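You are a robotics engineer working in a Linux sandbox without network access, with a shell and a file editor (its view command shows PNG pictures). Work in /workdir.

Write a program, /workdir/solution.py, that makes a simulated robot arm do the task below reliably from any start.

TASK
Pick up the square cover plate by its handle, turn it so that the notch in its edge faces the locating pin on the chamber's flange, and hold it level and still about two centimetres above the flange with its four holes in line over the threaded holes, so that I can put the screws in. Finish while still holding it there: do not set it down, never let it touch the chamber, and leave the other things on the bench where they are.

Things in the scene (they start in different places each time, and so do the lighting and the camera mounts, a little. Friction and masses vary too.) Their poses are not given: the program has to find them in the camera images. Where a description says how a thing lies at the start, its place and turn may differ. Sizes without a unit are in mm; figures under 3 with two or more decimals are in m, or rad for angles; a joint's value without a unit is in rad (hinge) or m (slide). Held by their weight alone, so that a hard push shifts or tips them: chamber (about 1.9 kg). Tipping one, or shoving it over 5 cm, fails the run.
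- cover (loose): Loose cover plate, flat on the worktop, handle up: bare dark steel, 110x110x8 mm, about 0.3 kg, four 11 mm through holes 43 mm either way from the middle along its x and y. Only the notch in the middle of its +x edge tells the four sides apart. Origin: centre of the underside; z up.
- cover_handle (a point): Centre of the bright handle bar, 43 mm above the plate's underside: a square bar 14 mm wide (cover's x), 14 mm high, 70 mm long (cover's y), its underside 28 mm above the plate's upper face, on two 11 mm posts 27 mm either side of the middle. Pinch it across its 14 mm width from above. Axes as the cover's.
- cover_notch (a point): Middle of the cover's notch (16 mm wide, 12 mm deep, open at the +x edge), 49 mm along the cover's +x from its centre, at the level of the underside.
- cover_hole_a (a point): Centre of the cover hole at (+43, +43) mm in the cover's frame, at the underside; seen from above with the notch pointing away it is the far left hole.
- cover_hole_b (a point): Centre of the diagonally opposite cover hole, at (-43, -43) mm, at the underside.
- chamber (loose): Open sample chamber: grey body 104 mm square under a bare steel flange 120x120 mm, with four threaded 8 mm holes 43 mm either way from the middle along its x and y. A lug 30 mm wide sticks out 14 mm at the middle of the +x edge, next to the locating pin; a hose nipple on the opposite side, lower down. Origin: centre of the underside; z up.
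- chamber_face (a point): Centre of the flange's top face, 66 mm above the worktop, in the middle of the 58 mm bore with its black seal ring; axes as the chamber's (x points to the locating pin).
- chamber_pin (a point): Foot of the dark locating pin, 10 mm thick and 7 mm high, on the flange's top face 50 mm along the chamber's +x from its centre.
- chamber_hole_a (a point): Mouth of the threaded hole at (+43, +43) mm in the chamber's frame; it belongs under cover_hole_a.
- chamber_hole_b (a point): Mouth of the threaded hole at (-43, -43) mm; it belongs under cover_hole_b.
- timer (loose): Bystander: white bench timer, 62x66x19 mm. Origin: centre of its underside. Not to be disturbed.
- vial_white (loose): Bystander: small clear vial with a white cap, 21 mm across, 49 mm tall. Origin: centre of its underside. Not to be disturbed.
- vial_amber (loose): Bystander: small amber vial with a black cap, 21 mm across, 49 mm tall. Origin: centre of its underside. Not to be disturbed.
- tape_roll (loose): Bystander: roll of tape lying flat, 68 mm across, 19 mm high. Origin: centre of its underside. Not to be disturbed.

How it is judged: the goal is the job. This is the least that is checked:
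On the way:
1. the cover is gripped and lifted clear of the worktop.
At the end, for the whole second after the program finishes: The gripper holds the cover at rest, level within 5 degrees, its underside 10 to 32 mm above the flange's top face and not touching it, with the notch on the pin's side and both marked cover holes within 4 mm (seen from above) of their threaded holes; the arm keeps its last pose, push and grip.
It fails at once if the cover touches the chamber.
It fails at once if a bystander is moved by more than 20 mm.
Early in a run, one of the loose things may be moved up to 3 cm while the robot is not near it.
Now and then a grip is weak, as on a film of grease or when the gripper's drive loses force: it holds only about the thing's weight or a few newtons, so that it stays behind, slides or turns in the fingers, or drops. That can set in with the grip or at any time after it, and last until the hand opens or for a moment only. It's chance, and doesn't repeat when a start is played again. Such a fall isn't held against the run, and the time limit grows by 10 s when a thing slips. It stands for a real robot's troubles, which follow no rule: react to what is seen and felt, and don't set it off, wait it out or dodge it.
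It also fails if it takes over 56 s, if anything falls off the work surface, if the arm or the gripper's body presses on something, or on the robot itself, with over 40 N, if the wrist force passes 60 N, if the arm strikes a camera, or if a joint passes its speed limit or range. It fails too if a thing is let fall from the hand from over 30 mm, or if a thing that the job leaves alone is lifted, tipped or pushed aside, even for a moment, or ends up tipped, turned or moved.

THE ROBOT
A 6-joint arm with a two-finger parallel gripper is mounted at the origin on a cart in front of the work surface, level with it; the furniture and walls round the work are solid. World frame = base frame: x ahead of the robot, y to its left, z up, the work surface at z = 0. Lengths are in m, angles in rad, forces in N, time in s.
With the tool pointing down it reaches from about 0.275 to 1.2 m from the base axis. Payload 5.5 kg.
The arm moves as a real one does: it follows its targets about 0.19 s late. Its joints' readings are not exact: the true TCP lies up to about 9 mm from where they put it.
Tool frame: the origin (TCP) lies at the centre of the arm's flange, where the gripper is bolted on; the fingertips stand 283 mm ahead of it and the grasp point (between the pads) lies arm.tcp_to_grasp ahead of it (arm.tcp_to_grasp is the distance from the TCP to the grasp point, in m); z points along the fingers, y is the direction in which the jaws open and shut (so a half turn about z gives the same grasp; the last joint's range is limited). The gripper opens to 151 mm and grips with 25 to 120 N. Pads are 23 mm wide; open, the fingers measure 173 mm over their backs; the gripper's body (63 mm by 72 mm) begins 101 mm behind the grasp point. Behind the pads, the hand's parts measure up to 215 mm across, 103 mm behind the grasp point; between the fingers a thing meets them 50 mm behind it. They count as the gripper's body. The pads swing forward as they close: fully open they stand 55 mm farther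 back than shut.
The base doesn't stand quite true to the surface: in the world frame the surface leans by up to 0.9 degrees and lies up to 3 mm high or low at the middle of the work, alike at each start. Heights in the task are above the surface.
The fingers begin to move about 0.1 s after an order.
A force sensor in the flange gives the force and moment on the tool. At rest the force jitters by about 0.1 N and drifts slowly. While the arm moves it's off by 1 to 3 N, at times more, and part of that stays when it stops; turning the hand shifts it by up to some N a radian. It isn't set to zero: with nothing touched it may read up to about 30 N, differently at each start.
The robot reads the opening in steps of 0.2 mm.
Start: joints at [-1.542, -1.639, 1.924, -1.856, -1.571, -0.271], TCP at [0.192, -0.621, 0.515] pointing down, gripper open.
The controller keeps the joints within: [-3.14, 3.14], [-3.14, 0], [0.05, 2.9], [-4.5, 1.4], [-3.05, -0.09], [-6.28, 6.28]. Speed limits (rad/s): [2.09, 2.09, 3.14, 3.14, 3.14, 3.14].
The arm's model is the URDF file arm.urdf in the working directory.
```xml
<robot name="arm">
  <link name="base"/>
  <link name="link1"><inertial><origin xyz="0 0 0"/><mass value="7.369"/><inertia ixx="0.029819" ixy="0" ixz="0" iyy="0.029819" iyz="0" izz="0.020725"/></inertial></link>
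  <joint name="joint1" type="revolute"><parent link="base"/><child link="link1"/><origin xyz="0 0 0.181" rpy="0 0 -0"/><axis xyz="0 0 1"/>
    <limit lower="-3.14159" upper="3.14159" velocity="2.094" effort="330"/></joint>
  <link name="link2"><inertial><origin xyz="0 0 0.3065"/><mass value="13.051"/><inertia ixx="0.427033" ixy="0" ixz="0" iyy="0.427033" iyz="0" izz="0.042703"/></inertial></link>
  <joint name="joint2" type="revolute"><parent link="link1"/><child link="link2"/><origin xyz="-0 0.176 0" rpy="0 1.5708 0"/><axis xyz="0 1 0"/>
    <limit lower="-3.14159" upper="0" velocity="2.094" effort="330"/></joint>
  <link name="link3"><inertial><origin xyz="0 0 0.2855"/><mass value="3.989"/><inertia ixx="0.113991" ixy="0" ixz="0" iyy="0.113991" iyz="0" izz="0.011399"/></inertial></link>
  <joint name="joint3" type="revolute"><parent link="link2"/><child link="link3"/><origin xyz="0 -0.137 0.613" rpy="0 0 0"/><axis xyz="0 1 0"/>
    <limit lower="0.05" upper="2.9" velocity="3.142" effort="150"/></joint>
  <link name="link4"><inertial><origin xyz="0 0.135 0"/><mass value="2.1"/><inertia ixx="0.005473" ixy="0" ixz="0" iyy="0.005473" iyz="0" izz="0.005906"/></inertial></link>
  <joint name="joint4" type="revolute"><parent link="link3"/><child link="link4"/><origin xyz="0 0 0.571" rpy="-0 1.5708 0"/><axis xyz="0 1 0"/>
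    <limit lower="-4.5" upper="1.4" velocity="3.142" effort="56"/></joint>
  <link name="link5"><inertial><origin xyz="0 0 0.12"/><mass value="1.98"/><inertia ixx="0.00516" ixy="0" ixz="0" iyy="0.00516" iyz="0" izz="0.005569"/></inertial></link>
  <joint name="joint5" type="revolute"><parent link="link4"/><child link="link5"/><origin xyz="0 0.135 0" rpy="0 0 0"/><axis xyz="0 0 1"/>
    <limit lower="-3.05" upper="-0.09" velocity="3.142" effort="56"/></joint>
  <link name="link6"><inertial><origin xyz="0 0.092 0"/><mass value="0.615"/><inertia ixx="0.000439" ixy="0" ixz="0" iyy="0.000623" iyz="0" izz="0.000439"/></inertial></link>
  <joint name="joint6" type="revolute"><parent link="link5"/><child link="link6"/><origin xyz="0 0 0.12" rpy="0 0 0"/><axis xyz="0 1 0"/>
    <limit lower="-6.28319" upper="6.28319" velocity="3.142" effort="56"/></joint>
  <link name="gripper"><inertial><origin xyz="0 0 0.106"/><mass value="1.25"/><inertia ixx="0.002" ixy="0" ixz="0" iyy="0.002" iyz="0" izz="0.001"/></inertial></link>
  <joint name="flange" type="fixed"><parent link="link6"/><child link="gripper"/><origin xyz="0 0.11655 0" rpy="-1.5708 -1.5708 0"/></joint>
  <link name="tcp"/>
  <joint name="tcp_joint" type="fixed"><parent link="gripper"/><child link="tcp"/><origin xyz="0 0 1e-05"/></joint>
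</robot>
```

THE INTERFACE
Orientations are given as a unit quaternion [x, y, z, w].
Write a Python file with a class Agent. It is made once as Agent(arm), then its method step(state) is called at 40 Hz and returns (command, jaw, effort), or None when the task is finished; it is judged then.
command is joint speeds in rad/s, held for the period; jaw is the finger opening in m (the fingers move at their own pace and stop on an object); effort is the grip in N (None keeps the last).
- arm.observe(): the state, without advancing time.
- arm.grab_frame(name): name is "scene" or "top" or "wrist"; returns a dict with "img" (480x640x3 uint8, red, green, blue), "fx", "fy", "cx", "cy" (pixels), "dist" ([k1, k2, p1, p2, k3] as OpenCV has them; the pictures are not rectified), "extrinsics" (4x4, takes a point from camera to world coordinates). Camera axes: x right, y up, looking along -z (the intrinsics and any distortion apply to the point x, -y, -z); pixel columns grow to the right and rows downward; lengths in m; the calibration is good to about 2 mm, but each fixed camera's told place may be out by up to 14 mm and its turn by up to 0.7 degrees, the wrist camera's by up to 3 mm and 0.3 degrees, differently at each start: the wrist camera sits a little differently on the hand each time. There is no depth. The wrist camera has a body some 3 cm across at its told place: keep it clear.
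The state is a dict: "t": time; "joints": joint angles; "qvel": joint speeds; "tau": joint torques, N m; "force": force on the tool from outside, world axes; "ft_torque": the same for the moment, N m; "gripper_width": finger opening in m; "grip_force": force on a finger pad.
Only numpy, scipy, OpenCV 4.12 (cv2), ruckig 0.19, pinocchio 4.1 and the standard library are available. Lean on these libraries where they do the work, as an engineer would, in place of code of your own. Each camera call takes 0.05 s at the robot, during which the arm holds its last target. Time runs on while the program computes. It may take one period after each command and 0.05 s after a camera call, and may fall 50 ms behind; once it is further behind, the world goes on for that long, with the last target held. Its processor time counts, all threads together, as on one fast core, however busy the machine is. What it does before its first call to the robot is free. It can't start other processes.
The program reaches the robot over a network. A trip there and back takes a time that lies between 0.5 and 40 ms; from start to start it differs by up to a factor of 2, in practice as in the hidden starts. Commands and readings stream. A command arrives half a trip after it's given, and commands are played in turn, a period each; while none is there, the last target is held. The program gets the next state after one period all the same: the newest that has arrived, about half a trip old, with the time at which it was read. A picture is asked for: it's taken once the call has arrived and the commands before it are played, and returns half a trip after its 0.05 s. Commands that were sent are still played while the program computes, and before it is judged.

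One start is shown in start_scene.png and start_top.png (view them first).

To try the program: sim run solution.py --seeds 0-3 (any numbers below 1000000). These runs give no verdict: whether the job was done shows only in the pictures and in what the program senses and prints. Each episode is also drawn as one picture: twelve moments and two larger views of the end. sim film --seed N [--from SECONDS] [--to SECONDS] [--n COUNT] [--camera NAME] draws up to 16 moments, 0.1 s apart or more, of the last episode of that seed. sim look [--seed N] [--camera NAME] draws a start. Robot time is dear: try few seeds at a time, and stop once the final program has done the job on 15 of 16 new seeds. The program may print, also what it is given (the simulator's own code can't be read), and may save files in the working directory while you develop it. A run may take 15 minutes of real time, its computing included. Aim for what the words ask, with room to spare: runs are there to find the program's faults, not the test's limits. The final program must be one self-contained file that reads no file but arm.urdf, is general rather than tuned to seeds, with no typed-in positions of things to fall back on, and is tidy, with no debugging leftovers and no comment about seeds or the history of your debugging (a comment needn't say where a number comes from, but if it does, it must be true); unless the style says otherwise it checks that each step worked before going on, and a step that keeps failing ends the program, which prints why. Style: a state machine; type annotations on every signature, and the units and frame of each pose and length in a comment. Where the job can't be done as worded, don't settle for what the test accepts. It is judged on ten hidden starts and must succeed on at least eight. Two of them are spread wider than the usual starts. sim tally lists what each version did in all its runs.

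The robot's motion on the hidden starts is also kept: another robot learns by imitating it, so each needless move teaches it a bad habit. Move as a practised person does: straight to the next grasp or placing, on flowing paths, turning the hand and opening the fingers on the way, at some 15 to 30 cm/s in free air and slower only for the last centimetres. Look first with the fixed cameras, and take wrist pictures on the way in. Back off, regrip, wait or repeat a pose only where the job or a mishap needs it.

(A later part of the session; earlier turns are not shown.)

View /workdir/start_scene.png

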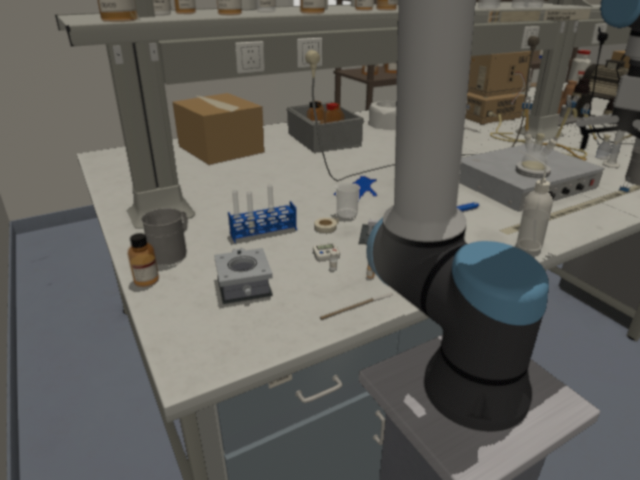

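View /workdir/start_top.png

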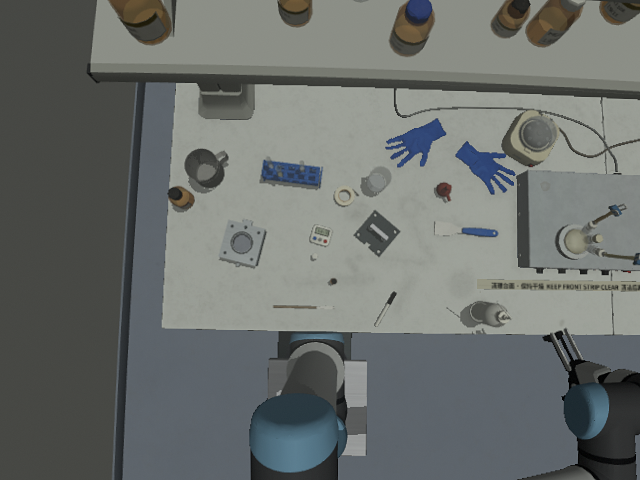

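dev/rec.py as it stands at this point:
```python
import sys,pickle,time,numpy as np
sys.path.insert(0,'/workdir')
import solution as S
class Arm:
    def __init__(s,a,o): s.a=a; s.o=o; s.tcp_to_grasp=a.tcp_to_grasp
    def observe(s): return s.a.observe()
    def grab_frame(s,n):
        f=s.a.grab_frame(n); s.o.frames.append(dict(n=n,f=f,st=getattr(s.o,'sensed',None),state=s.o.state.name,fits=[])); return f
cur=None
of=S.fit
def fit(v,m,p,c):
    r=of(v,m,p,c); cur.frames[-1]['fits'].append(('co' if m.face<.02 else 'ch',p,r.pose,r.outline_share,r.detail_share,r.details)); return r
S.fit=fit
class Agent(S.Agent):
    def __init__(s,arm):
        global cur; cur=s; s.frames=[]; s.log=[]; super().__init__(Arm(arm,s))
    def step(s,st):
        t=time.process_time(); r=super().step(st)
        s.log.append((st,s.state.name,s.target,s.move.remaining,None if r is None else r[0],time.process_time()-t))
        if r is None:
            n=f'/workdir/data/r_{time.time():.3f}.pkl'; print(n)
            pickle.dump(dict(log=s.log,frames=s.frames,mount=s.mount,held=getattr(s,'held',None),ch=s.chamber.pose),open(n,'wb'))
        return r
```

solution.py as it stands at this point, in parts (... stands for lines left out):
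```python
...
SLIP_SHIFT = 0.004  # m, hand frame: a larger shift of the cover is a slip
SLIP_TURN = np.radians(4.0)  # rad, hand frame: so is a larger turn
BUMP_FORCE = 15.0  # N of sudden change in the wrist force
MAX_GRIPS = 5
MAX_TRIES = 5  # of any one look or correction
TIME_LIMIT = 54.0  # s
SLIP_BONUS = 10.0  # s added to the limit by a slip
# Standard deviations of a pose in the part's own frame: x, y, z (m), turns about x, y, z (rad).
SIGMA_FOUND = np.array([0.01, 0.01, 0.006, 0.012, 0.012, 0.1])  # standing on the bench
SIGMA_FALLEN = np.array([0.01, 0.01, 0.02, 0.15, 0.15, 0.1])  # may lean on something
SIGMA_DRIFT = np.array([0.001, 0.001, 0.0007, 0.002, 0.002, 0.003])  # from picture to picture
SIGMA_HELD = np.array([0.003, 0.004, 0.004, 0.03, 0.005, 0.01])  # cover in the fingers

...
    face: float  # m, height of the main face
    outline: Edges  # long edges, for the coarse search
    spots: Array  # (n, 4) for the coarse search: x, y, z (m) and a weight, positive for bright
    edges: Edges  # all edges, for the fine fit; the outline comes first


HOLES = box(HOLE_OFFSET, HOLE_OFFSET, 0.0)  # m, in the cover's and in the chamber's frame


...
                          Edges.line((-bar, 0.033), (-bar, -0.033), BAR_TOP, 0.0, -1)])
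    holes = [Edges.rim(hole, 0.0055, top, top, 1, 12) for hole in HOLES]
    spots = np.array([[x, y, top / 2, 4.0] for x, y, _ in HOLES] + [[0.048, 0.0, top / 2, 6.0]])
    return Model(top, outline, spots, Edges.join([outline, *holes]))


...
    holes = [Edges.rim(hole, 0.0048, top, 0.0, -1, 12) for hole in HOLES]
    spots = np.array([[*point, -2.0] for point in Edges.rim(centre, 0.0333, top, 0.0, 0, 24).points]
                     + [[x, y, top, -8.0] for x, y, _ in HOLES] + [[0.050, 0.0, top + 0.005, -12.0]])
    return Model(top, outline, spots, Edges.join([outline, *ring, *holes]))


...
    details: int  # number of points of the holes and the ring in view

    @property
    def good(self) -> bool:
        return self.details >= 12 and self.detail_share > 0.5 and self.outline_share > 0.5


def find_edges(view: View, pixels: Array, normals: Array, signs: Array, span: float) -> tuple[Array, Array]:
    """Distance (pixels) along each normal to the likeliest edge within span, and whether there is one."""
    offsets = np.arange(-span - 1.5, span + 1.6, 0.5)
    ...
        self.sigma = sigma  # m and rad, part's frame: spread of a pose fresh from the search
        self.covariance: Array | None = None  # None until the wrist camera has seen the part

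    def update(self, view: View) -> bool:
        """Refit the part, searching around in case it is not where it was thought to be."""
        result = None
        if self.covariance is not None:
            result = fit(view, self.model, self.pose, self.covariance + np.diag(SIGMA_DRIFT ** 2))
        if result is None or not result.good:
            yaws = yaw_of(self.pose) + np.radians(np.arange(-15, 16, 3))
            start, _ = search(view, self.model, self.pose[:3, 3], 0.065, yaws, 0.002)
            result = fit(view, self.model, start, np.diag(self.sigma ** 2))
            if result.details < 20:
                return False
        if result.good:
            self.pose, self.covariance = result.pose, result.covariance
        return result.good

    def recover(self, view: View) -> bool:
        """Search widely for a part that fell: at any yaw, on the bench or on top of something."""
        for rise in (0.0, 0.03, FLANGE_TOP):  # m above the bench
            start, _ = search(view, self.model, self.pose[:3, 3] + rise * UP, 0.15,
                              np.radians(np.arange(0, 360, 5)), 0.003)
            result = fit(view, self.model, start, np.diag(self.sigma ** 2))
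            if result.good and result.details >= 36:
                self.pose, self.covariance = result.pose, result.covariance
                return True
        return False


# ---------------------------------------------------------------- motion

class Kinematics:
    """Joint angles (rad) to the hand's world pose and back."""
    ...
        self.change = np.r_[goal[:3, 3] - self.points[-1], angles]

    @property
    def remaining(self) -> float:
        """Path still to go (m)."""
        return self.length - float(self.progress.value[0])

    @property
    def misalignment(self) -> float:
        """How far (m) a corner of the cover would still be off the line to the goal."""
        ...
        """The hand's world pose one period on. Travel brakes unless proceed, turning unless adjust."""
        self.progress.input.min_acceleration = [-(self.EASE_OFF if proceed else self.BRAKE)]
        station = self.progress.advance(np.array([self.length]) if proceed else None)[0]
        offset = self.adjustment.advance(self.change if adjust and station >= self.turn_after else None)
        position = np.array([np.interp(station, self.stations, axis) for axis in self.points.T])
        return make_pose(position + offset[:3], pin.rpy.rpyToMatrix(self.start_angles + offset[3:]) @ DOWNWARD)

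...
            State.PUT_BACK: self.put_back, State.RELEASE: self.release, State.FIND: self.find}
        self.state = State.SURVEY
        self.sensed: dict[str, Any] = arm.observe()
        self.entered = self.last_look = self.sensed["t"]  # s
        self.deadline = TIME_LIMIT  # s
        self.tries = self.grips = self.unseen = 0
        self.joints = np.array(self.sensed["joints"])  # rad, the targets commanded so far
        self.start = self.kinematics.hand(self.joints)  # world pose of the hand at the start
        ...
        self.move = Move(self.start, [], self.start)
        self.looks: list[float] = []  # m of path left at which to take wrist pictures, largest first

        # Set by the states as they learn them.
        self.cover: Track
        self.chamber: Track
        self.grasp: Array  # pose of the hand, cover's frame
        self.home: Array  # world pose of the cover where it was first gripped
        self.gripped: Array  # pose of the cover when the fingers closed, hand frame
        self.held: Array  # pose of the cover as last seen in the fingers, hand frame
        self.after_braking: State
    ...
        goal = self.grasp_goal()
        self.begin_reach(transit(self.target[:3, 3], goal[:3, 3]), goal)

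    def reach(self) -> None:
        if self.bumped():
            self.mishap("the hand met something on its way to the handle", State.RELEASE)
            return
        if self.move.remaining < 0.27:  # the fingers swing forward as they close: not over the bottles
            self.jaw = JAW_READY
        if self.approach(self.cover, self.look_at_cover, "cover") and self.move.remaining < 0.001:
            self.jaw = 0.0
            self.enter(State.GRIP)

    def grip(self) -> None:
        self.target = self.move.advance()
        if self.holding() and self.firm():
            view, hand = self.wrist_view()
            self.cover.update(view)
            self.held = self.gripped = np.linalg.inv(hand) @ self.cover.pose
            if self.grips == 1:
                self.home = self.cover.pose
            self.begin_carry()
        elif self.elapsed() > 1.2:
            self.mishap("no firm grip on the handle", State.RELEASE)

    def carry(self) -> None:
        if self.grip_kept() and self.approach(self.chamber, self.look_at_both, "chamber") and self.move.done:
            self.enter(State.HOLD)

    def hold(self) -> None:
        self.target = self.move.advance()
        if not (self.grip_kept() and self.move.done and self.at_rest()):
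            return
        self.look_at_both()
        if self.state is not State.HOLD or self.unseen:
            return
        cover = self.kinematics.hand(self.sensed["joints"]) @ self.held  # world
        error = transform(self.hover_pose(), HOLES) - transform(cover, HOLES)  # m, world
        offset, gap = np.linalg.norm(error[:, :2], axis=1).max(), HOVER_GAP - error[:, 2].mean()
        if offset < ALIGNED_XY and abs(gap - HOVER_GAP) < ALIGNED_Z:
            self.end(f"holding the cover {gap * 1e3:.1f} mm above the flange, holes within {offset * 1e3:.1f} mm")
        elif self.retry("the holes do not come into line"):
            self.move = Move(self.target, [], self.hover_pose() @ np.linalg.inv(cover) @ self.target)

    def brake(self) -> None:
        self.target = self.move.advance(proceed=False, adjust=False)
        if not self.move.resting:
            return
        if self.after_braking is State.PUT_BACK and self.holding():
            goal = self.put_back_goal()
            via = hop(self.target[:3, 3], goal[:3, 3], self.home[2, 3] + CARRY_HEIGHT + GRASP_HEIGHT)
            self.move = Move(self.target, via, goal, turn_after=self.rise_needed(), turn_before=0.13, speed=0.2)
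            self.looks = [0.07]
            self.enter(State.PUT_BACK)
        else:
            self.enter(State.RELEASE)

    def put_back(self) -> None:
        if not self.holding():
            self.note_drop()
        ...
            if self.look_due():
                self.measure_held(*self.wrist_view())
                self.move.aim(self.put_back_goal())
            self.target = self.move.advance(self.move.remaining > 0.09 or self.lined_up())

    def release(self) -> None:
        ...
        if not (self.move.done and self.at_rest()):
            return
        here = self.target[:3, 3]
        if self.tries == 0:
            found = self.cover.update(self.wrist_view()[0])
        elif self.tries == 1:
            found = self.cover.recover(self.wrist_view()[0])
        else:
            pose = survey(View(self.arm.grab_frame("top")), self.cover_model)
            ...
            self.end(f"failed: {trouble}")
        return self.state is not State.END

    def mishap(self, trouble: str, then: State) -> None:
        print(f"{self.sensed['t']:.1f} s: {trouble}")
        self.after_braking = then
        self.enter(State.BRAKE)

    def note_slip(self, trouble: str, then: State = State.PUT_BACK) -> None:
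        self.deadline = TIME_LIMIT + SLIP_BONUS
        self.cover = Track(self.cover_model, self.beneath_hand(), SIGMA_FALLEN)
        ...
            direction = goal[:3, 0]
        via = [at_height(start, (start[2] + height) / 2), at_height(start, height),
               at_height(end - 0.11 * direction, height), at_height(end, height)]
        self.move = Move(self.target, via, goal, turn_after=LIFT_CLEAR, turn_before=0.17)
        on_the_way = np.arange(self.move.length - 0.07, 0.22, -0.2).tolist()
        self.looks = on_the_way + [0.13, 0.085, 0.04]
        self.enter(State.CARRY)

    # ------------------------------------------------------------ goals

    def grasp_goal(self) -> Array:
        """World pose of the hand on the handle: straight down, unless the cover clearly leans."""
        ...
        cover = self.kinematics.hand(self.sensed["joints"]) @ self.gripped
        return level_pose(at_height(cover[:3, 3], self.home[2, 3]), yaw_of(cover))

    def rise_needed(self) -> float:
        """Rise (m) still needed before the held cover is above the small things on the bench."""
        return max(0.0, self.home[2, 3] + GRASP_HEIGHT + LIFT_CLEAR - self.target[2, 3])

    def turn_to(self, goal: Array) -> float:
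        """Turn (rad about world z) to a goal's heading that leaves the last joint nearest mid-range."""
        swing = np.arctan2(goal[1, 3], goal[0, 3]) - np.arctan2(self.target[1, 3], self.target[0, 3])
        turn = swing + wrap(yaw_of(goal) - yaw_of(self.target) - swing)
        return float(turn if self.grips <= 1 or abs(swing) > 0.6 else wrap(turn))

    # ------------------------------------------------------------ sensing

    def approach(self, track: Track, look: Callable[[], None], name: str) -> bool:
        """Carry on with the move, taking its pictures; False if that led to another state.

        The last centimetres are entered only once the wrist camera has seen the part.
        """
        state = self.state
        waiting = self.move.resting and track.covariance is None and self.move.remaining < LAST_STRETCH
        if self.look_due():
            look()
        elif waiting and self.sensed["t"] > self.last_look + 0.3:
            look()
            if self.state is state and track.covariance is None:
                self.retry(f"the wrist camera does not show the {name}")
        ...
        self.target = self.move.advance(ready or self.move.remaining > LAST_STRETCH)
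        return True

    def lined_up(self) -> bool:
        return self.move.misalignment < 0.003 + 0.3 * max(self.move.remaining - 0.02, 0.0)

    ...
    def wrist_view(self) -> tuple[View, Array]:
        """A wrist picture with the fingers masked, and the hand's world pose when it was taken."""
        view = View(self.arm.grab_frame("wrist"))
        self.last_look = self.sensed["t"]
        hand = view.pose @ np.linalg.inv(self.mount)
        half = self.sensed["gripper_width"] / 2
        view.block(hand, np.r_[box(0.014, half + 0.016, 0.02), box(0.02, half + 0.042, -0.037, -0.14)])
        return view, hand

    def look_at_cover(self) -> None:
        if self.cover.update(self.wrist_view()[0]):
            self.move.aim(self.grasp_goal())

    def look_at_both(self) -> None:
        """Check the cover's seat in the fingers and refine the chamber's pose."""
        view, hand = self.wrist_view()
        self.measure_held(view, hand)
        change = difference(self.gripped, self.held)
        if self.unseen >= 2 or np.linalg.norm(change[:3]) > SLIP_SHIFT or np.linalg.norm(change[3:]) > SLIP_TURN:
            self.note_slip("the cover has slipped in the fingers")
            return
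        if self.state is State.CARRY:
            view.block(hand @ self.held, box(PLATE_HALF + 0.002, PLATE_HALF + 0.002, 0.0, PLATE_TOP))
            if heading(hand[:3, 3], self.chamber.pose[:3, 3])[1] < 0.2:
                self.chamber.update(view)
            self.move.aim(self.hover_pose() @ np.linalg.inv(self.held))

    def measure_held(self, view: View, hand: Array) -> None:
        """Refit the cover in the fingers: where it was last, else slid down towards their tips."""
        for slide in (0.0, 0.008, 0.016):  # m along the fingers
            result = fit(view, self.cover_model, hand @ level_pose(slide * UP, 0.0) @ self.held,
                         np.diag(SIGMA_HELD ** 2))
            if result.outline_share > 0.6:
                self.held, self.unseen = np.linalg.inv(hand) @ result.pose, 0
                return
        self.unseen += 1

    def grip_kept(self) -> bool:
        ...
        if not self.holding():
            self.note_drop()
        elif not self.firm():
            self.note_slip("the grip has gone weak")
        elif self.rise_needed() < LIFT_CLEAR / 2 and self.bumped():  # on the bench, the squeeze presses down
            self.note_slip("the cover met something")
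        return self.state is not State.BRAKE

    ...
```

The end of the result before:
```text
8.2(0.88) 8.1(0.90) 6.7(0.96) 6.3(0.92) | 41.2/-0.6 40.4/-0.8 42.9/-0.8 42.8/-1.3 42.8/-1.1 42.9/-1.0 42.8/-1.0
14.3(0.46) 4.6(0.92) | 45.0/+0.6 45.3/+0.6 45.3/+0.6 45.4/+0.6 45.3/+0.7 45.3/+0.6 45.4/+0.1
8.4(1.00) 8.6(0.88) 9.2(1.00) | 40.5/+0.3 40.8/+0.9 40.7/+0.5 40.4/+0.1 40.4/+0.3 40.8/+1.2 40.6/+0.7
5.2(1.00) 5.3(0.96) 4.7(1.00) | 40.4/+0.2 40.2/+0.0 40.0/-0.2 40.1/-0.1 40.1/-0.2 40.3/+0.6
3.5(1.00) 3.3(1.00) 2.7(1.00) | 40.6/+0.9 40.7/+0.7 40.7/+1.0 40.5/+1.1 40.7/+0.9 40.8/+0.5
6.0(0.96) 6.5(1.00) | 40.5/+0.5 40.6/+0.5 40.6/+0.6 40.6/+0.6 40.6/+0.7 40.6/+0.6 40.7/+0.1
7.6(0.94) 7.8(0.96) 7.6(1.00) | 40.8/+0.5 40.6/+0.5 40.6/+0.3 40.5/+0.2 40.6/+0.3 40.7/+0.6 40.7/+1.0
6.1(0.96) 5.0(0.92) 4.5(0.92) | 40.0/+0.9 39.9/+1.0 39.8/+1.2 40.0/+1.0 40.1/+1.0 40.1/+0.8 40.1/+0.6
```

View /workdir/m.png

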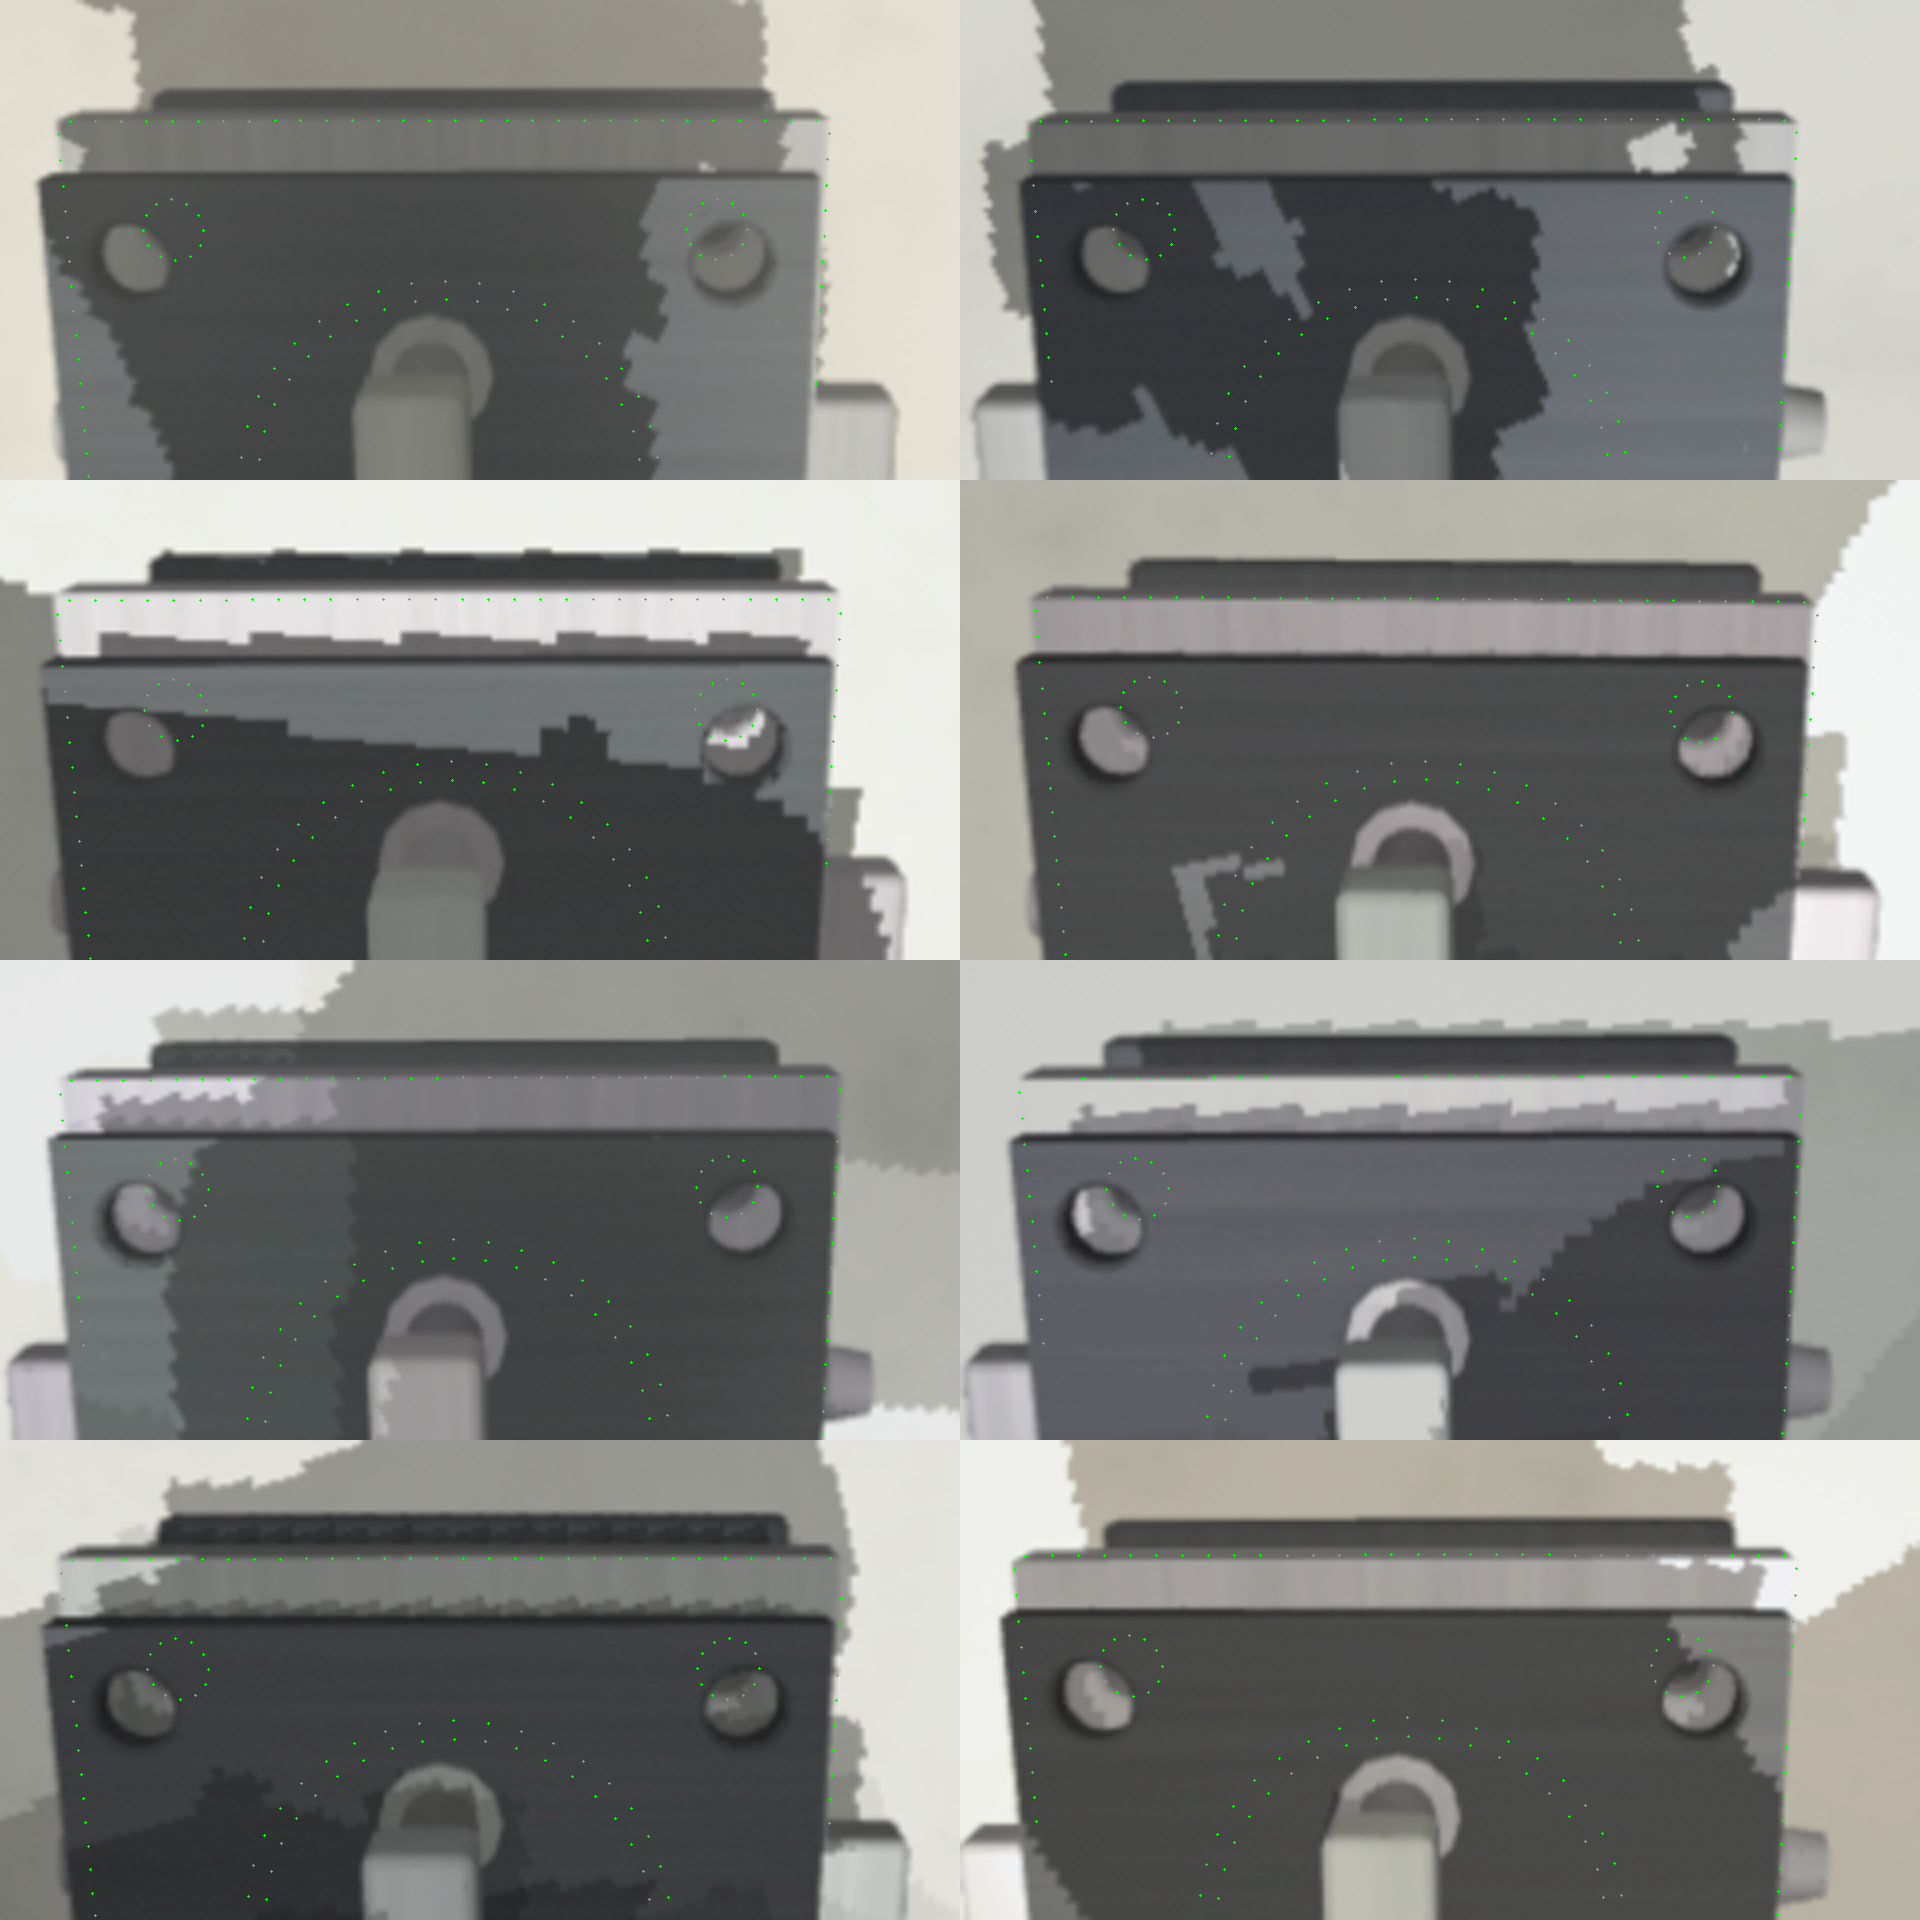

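```bash
cd /workdir; python3 - <<'E'
s=open('solution.py').read()
def R(a,b):
    global s
    assert s.count(a)==1,(s.count(a),a); s=s.replace(a,b)
R('''    edges: Edges  # all edges, for the fine fit; the outline comes first
''','''    edges: Edges  # all edges, for the fine fit; the outline comes first
    outline_needed: float  # share of the outline in view that a good fit matches
    details_needed: float  # the same for the holes and the ring
''')
R("Edges.join([outline, *holes]))","Edges.join([outline, *holes]), 0.6, 0.35)")
R("    return Model(top, outline, spots, Edges.join([outline, *ring, *holes]))","    # No outline is needed: in some light the flange is just as bright as the bench.\n    return Model(top, outline, spots, Edges.join([outline, *ring, *holes]), 0.0, 0.7)")
R('''
    @property
    def good(self) -> bool:
        return self.details >= 12 and self.detail_share > 0.5 and self.outline_share > 0.5
''','''
    def good(self, model: Model, least_details: int) -> bool:
        return (self.details >= least_details and self.detail_share >= model.details_needed
                and self.outline_share >= model.outline_needed)
''')
a=s.index("    def update(self, view"); b=s.index("# ---------------------------------------------------------------- motion")
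s=s[:a]+'''    def update(self, view: View) -> bool:
        """Refit the part, searching around in case it is not where it was thought to be."""
        if self.covariance is not None:
            if self.accept(fit(view, self.model, self.pose, self.covariance + np.diag(SIGMA_DRIFT ** 2)), 16):
                return True
        yaws = yaw_of(self.pose) + np.radians(np.arange(-15, 16, 3))
        start, _ = search(view, self.model, self.pose[:3, 3], 0.065, yaws, 0.002)
        return self.accept(fit(view, self.model, start, np.diag(self.sigma ** 2)), 20)

    def recover(self, view: View) -> bool:
        """Search widely for a part that fell: at any yaw, on the bench or on top of something."""
        yaws = np.radians(np.arange(0, 360, 5))
        for rise in (0.0, 0.02, FLANGE_TOP):  # m above where it was expected
            start, _ = search(view, self.model, self.pose[:3, 3] + rise * UP, 0.15, yaws, 0.003)
            for _ in range(2):  # a leaning part is too far from the level start for one round
                result = fit(view, self.model, start, np.diag(self.sigma ** 2))
                start = result.pose
            if self.accept(result, 36):
                return True
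        return False

    def accept(self, result: Fit, least_details: int) -> bool:
        good = result.good(self.model, least_details)
        if good:
            self.pose, self.covariance = result.pose, result.covariance
        return good


'''+s[b:]
R("[0.001, 0.001, 0.0007,","[0.001, 0.001, 0.001,")
R("if result.outline_share > 0.6:","if result.outline_share >= self.cover_model.outline_needed:")
R('''        offset = self.adjustment.advance(self.change if adjust and station >= self.turn_after else None)
''','''        may_turn = adjust and (station >= self.turn_after or not proceed)
        offset = self.adjustment.advance(self.change if may_turn else None)
''')
R('''    @property
    def remaining(self) -> float:
        """Path still to go (m)."""
        return self.length - float(self.progress.value[0])
''','''    @property
    def travelled(self) -> float:
        """Path covered (m)."""
        return float(self.progress.value[0])

    @property
    def remaining(self) -> float:
        """Path still to go (m)."""
        return self.length - self.travelled
''')
R("self.rise_needed() < LIFT_CLEAR / 2 and self.bumped():  # on the bench, the squeeze presses down","self.move.travelled > 0.05 and self.bumped():  # until it is lifted, the squeeze presses it down")
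a=s.index("    def rise_needed"); b=s.index("    def lined_up")
s=s[:a]+'''    def turn_to(self, goal: Array) -> float:
        """Turn (rad about world z) to a goal's heading: the way that is least for hand and last joint."""
        swing = np.arctan2(goal[1, 3], goal[0, 3]) - np.arctan2(self.target[1, 3], self.target[0, 3])
        turns = wrap(yaw_of(goal) - yaw_of(self.target)) + 2 * np.pi * np.array([-1, 0, 1])
        turns = turns[np.abs(self.joints[5] + swing - turns) < LAST_JOINT_RANGE]
        return float(turns[np.argmin(np.abs(turns - swing / 2))])

    # ------------------------------------------------------------ sensing

    def approach(self, track: Track) -> None:
        """Carry on with the move; its last stretch needs the part seen by the wrist camera and lined up."""
        ready = track.covariance is not None and self.lined_up()
        self.target = self.move.advance(ready or self.move.remaining > LAST_STRETCH)

    def stalled(self, track: Track) -> bool:
        """Whether the move has stopped short because the part was not seen."""
        return track.covariance is None and self.move.remaining <= LAST_STRETCH and self.move.resting

'''+s[b:]
R("MAX_GRIPS = 5\n","LAST_JOINT_RANGE = 6.0  # rad either way, used of the last joint's range\nMAX_GRIPS = 6\nMAX_PASSES = 3  # over the chamber without seeing it\n")
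a=s.index("    def reach(self)"); b=s.index("    def hold(self)")
s=s[:a]+'''    def reach(self) -> None:
        if self.bumped():
            self.mishap("the hand met something on its way to the handle", State.RELEASE)
            return
        if self.stalled(self.cover):
            self.mishap("the wrist camera has not seen the cover", State.RELEASE)
            return
        if self.move.remaining < 0.27:  # the fingers swing forward as they close: not over the bottles
            self.jaw = JAW_READY
        if self.look_due():
            self.look_at_cover()
        self.approach(self.cover)
        if self.move.remaining < 0.001 and self.lined_up():  # the arm arrives before the fingers meet
            self.jaw = 0.0
            self.enter(State.GRIP)

    def grip(self) -> None:
        self.target = self.move.advance()
        if self.holding() and self.firm():
            view, hand = self.wrist_view()
            self.cover.update(view)
            self.held = self.gripped = np.linalg.inv(hand) @ self.cover.pose
            if self.home is None:
                self.home = self.cover.pose
            self.begin_carry()
        elif self.elapsed() > 0.9:
            self.mishap("no firm grip on the handle", State.RELEASE)

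    def carry(self) -> None:
        if not self.grip_kept():
            return
        if self.look_due() and not self.look_at_both():
            return
        if self.stalled(self.chamber):
            self.passes += 1
            if self.passes < MAX_PASSES:
                self.begin_carry()
            else:
                self.end("failed: the wrist camera does not show the chamber")
            return
        self.approach(self.chamber)
        if self.move.done:
            self.enter(State.HOLD)

'''+s[b:]
R('''        self.look_at_both()
        if self.state is not State.HOLD or self.unseen:
            return
''','''        if not self.seat_kept(*self.wrist_view()) or self.unseen:
            return
''')
a=s.index("    def look_at_cover"); b=s.index("    def measure_held")
s=s[:a]+'''    def look_at_cover(self) -> None:
        """Refine the cover's pose, unless it still lies behind the fingers."""
        hand = self.kinematics.hand(self.sensed["joints"])
        if difference(hand, self.cover.pose)[0] > -0.07 and self.cover.update(self.wrist_view()[0]):
            self.move.aim(self.grasp_goal())

    def look_at_both(self) -> bool:
        """Check the cover's seat in the fingers and refine the chamber's pose; False after a slip."""
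        view, hand = self.wrist_view()
        if not self.seat_kept(view, hand):
            return False
        if heading(hand[:3, 3], self.chamber.pose[:3, 3])[1] < 0.2:
            view.block(hand @ self.held, box(PLATE_HALF + 0.002, PLATE_HALF + 0.002, 0.0, PLATE_TOP))
            self.chamber.update(view)
        self.move.aim(self.hover_pose() @ np.linalg.inv(self.held))
        return True

    def seat_kept(self, view: View, hand: Array) -> bool:
        """Check by sight that the cover sits in the fingers as it did, and start the remedy if not."""
        self.measure_held(view, hand)
        change = difference(self.gripped, self.held)
        kept = self.unseen < 2 and np.linalg.norm(change[:3]) < SLIP_SHIFT and np.linalg.norm(change[3:]) < SLIP_TURN
        if not kept:
            self.note_slip("the cover has slipped in the fingers", State.PUT_BACK)
        return kept

'''+s[b:]
R('self.note_slip("the grip has gone weak")','self.note_slip("the grip has gone weak", State.CARRY)')
R('self.note_slip("the cover met something")','self.mishap("the cover met something", State.PUT_BACK)')
R("then: State = State.PUT_BACK","then: State")
a=s.index("    def brake(self)"); b=s.index("    def put_back(self)")
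s=s[:a]+'''    def brake(self) -> None:
        self.target = self.move.advance(proceed=False, adjust=False)
        if self.after_braking is not State.RELEASE and not self.holding():
            self.note_drop()
        if not self.move.resting:
            return
        if self.after_braking is State.RELEASE:
            self.enter(State.RELEASE)
        elif self.after_braking is State.PUT_BACK or not self.firm():
            self.begin_put_back()
        elif self.seat_kept(*self.wrist_view()):  # the grip is firm again and nothing has shifted
            self.enter(State.CARRY)

'''+s[b:]
R('''    # ------------------------------------------------------------ goals
''','''    def begin_put_back(self) -> None:
        self.measure_held(*self.wrist_view())
        goal = self.put_back_goal()
        start, end = self.target[:3, 3], goal[:3, 3]
        far = heading(start, end)[1] > 0.06
        via = hop(start, end, self.home[2, 3] + CARRY_HEIGHT + GRASP_HEIGHT if far else start[2])
        self.move = Move(self.target, via, goal, self.turn_to(goal), turn_after=0.03 if far else 0.0,
                         turn_before=0.12, speed=0.2)
        self.looks = [0.06] if self.move.length > 0.09 else []
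        self.enter(State.PUT_BACK)

    # ------------------------------------------------------------ goals
''')
R("self.move = Move(self.target, via, goal, turn_after=LIFT_CLEAR, turn_before=0.17)","self.move = Move(self.target, via, goal, self.turn_to(goal), turn_after=LIFT_CLEAR, turn_before=0.17)")
R('''        if self.tries == 0:
            found = self.cover.update(self.wrist_view()[0])
        elif self.tries == 1:
''','''        if self.tries == 0 and here[2] < self.cover.pose[2, 3] + GRASP_HEIGHT + 0.1:  # it cannot have gone far
            found = self.cover.update(self.wrist_view()[0])
        elif self.tries < 2:
''')
R("        self.last_look = self.sensed[\"t\"]\n","")
R("self.entered = self.last_look = self.sensed[\"t\"]  # s","self.entered = self.sensed[\"t\"]  # s")
R("self.tries = self.grips = self.unseen = 0","self.tries = self.grips = self.passes = 0\n        self.unseen = 0  # pictures in a row that did not show the cover in the fingers")
R("        self.home: Array  # world pose of the cover where it was first gripped\n","")
R("\n        # Set by the states","        self.home: Array | None = None  # world pose of the cover where it was first gripped\n\n        # Set by the states")
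R("if self.move.remaining > 0.09 or","if self.move.remaining > 0.09 or") if False else None
R("self.move.remaining > 0.09 or self.lined_up()","self.move.remaining > LAST_STRETCH + 0.02 or self.lined_up()")
open('solution.py','w').write(s)
E
cat > dev/inj.py <<'E'
import sys,numpy as np
sys.path.insert(0,'/workdir'); sys.path.insert(0,'/workdir/dev')
import rec
MODE=open('/workdir/dev/mode').read().split()
class Agent(rec.Agent):
    n=0; done=False
    def step(s,st):
        m,where=MODE[0],float(MODE[1]); act=False
        trig = s.state.name=='CARRY' and (s.move.travelled>=where if where>=0 else s.move.remaining<-where)
        if not s.done and (s.n or trig):
            s.n+=1; act=True
            if s.jaw>.03 or s.n>int(MODE[2]): s.done=True; act=False
        if act and m=='weak': st=dict(st,grip_force=3.)
        if (act or s.done and s.n<int(MODE[2])+12) and m=='loose':
            s.n+=s.done
            if st['gripper_width']>.008: st=dict(st,grip_force=50.)
        r=super().step(st)
        if r is not None and act and m=='loose': r=(r[0],float(MODE[3]),r[2])
        return r
E
echo "weak -0.1 400" > dev/mode; sim run dev/inj.py --seeds 9; echo "loose 0.0 22 0.0155" > dev/mode; sim run dev/inj.py --seeds 10;  echo "loose 0.22 12 0.018" > dev/mode; sim run dev/inj.py --seeds 11; python3 dev/show.py -3 -2 -1
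```

```text
seed 9: ran (15.27 s)
  peaks (forces smoothed over 0.04 s; joint_speed as a share of its limit): {'wrist_N': 16.67, 'joint_speed': 0.58}
  printed:
    5.8 s: the grip has gone weak
    13.9 s: holding the cover 19.9 mm above the flange, holes within 0.4 mm
    /workdir/data/r_1799222317.534.pkl
seed 9 drawn, picture: /workdir/pics/film_12_9.png
1 run
seed 10: ran (14.32 s, 0.05 s of it while the program computed)
  peaks (forces smoothed over 0.04 s; joint_speed as a share of its limit): {'wrist_N': 13.9, 'joint_speed': 0.4}
  printed:
    5.4 s: the cover has slipped in the fingers
    5.7 s: the cover is out of the fingers
    13.0 s: holding the cover 19.7 mm above the flange, holes within 0.3 mm
    /workdir/data/r_1799222382.981.pkl
seed 10 drawn, picture: /workdir/pics/film_13_10.png
1 run
seed 11: ran (16.47 s)
  peaks (forces smoothed over 0.04 s; joint_speed as a share of its limit): {'wrist_N': 14.68, 'joint_speed': 0.46}
  printed:
    6.8 s: the cover has slipped in the fingers
    7.1 s: the cover is out of the fingers
    15.1 s: holding the cover 20.0 mm above the flange, holes within 0.3 mm
    /workdir/data/r_1799222458.152.pkl
seed 11 drawn, picture: /workdir/pics/film_14_11.png
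1 run
data/r_1799222317.534.pkl
[('REACH', 0.05), ('GRIP', 3.37), ('CARRY', 3.79), ('BRAKE', 5.83), ('PUT_BACK', 6.22), ('RELEASE', 9.53), ('FIND', 9.96), ('REACH', 9.98), ('GRIP', 10.24), ('CARRY', 10.67), ('HOLD', 13.53), ('END', 13.91)] cpu [0.042 0.043 0.054 0.212]
  2.43 REACH  co 0.87 0.94  48 [ 479.1 -190.5    6.5    0.     0.4   90.4] 
  2.81 REACH  co 0.82 0.93  30 [ 479.  -190.5    7.     0.     0.4   90.4] 
  3.79 GRIP   co 0.97 0.92  24 [  -0.2    1.5   40.  -180.    -0.5   90. ] held
  4.39 CARRY  co 1.00 1.00  24 [ -0.3   1.5  39.8 179.6  -0.5  90. ] held
  5.17 CARRY  co 0.95 1.00  24 [ -0.4   1.5  39.7 179.4  -0.6  90. ] held
  5.67 CARRY  co 1.00 1.00  24 [ -0.4   1.5  39.8 179.4  -0.6  90.1] held
  5.67 CARRY  ch 0.62 0.99 116 [499.1 179.4   6.2  -0.1  -0.2  15.1] 
  6.22 BRAKE  co 0.98 1.00  24 [497.9 153.9 147.1   0.2   0.   14.2] 
  8.51 PUT_BACK co 1.00 0.92  24 [ -0.3   1.5  39.7 179.4  -0.6  90. ] held
  9.98 FIND   co 0.91 0.88  24 [ 479.5 -189.1    8.2   -0.1    0.2   90.9] 
  10.67 GRIP   co 0.97 0.96  24 [  0.    1.5  40.8 179.8  -0.4  90. ] held
  11.27 CARRY  co 1.00 1.00  24 [ -0.1   1.6  40.7 179.5  -0.5  90. ] held
  12.04 CARRY  co 0.97 1.00  24 [ -0.1   1.6  40.8 179.4  -0.5  90.1] held
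  12.50 CARRY  co 1.00 1.00  24 [ -0.2   1.5  40.8 179.3  -0.5  90.1] held
  12.50 CARRY  ch 0.53 1.00 116 [498.9 179.    6.9  -0.2  -0.1  15.2] 
  12.72 CARRY  co 0.91 1.00  24 [ -0.1   1.5  40.8 179.5  -0.5  90.1] held
  12.72 CARRY  ch 0.80 1.00  98 [499.1 179.    6.6  -0.3  -0.2  15.3] 
  13.01 CARRY  co 0.98 0.96  24 [ -0.1   1.6  40.7 179.5  -0.5  90. ] held
  13.01 CARRY  ch 0.79 1.00  54 [498.9 179.1   6.   -0.4  -0.3  15.3] 
  13.91 HOLD   co 0.95 0.79  24 [ -0.    1.6  40.7 179.7  -0.5  90. ] held
data/r_1799222382.981.pkl
[('REACH', 0.05), ('GRIP', 4.39), ('CARRY', 4.82), ('BRAKE', 5.42), ('RELEASE', 5.95), ('FIND', 6.45), ('REACH', 7.93), ('GRIP', 9.44), ('CARRY', 9.87), ('HOLD', 12.58), ('END', 12.96)] cpu [0.058 0.152 0.22  0.376]
  3.08 REACH  co 0.99 0.98  48 [518.2 132.2   3.8  -0.4   0.   72.1] 
  3.46 REACH  co 0.98 1.00  48 [517.9 133.2   4.   -0.4  -0.   72.1] 
  3.84 REACH  co 0.98 1.00  24 [517.2 133.6   4.   -0.5  -0.1  72.1] 
  4.82 GRIP   co 1.00 0.92  24 [ -0.6  -1.3  40.7 179.6   0.1 -90. ] held
  5.42 CARRY  co 0.28 0.00  24 [ -3.2  -5.9  42.  179.4   0.1 -90. ] held
  5.42 CARRY  co 0.99 0.96  24 [  0.2  -1.7  70.2 179.9   0.2 -90.1] held
  6.47 FIND   co 1.00 1.00  24 [518.7 134.8   3.9  -0.5  -0.2  72.2] 
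  6.47 FIND   co 1.00 1.00  24 [518.7 134.8   3.9  -0.5  -0.2  72.2] 
  6.47 FIND   co 1.00 1.00  24 [518.7 134.7   4.   -0.5  -0.1  72.2] 
  6.47 FIND   co 1.00 1.00  24 [518.7 134.8   3.9  -0.5  -0.2  72.2] 
  6.47 FIND   co 0.45 0.04  24 [ 520.9  121.1   53.4   19.2   -6.9 -115.7] 
  6.47 FIND   co 0.48 0.21  24 [ 521.8  120.9   53.1   21.    -6.5 -116.3] 
  7.93 FIND   co 0.98 0.98  48 [518.8 135.3   4.8  -0.5  -0.2  72.2] 
  7.93 FIND   co 0.98 0.98  48 [518.8 135.3   4.8  -0.5  -0.2  72.2] 
  8.51 REACH  co 0.99 0.94  48 [518.8 135.2   4.6  -0.7  -0.2  72.2] 
  8.89 REACH  co 0.98 1.00  24 [518.3 135.1   4.2  -0.7  -0.2  72.2] 
  9.87 GRIP   co 1.00 0.92  24 [ -0.6  -1.2  41.  179.4   0.2 -90. ] held
  10.47 CARRY  co 0.98 1.00  24 [ -0.6  -1.3  41.  179.4   0.3 -90. ] held
  11.55 CARRY  co 0.97 1.00  24 [ -0.6  -1.3  40.9 179.4   0.2 -90. ] held
  11.55 CARRY  ch 1.00 1.00  75 [ 535.8 -201.4    7.3    0.1   -0.2  -20.6] 
  11.78 CARRY  co 0.98 1.00  24 [ -0.6  -1.3  40.9 179.5   0.2 -89.9] held
  11.78 CARRY  ch 0.58 1.00 116 [ 536.1 -202.7    7.7   -0.2   -0.3  -20.6] 
  12.08 CARRY  co 0.98 0.88  24 [ -0.5  -1.3  41.1 179.    0.2 -90. ] held
  12.08 CARRY  ch 0.90 1.00  52 [ 536.3 -203.4    7.4   -0.2   -0.3  -20.6] 
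  12.96 HOLD   co 0.97 0.92  24 [ -0.5  -1.3  41.4 178.5   0.2 -90. ] held
data/r_1799222458.152.pkl
[('REACH', 0.05), ('GRIP', 4.97), ('CARRY', 5.39), ('BRAKE', 6.78), ('RELEASE', 7.3), ('FIND', 7.8), ('REACH', 9.23), ('GRIP', 10.72), ('CARRY', 11.14), ('HOLD', 14.72), ('END', 15.12)] cpu [0.074 0.14  0.223 0.298]
  3.66 REACH  co 0.86 0.75  24 [ 596.3  290.7   -5.5    0.2   -0.  -109.7] 
  4.03 REACH  co 0.95 0.83  24 [ 594.6  289.1   -4.6    0.2   -0.1 -109.6] 
  4.42 REACH  co 0.99 0.92  24 [ 592.   287.4   -0.5    0.3   -0.3 -109.7] 
  5.39 GRIP   co 1.00 1.00  24 [   1.1    2.    37.3 -179.7    0.4  -90. ] held
  6.00 CARRY  co 1.00 1.00  24 [   1.1    2.1   36.6 -179.2    0.4  -89.9] held
  6.78 CARRY  co 0.79 0.71  24 [  -0.1    1.7   60.4 -176.4    0.1  -89.9] held
  7.83 FIND   co 0.98 0.96  24 [537.6 147.6   5.6   1.3  -0.1 -90.2] 
  7.83 FIND   co 0.98 0.92  24 [537.6 147.5   5.9   1.6  -0.2 -90.2] 
  7.83 FIND   co 0.67 0.62  24 [532.3 139.8  22.7   3.6  -7.1  -3.1] 
  7.83 FIND   co 0.65 0.62  24 [532.4 139.7  23.6   3.7  -8.5  -3.3] 
  7.83 FIND   co 0.40 0.21  24 [517.6 135.2  79.6  -7.7   7.2   0.9] 
  7.83 FIND   co 0.40 0.21  24 [516.7 134.7  79.1  -8.4   9.7   0.6] 
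  9.23 FIND   co 1.00 1.00  48 [537.7 149.    4.2   0.8  -0.4 -90.3] 
  9.23 FIND   co 1.00 1.00  48 [537.7 149.    4.2   0.8  -0.4 -90.3] 
  9.78 REACH  co 0.98 1.00  48 [537.1 150.    2.8   1.3  -0.5 -90.5] 
  10.17 REACH  co 0.99 1.00  24 [537.7 148.7   2.4   1.3  -0.5 -90.4] 
  11.14 GRIP   co 0.98 1.00  24 [  -0.     1.7   38.9 -178.9    0.5  -90. ] held
  11.74 CARRY  co 0.98 1.00  24 [  -0.     1.8   38.7 -178.8    0.4  -89.9] held
  12.53 CARRY  co 0.98 1.00  24 [  -0.1    1.8   38.7 -178.6    0.4  -89.9] held
  13.32 CARRY  co 0.97 1.00  24 [  -0.1    1.9   38.7 -178.6    0.3  -89.9] held
  13.32 CARRY  ch 0.37 0.65  82 [ 360.7 -288.2    6.7    0.3   -0.   -26.5] 
  13.56 CARRY  co 0.97 0.92  24 [  -0.1    1.9   38.8 -178.6    0.3  -89.9] held
  13.56 CARRY  ch 0.32 0.78 100 [ 359.4 -286.6    9.5   -0.2    0.   -27.3] 
  14.08 CARRY  co 0.98 1.00  24 [  -0.1    1.9   38.9 -178.7    0.3  -89.9] held
  14.08 CARRY  ch 0.85 0.89  18 [ 359.9 -285.5    9.3   -0.2    0.   -27.2] 
  15.12 HOLD   co 0.95 0.88  24 [  -0.     1.9   38.9 -179.1    0.3  -90. ] held
```

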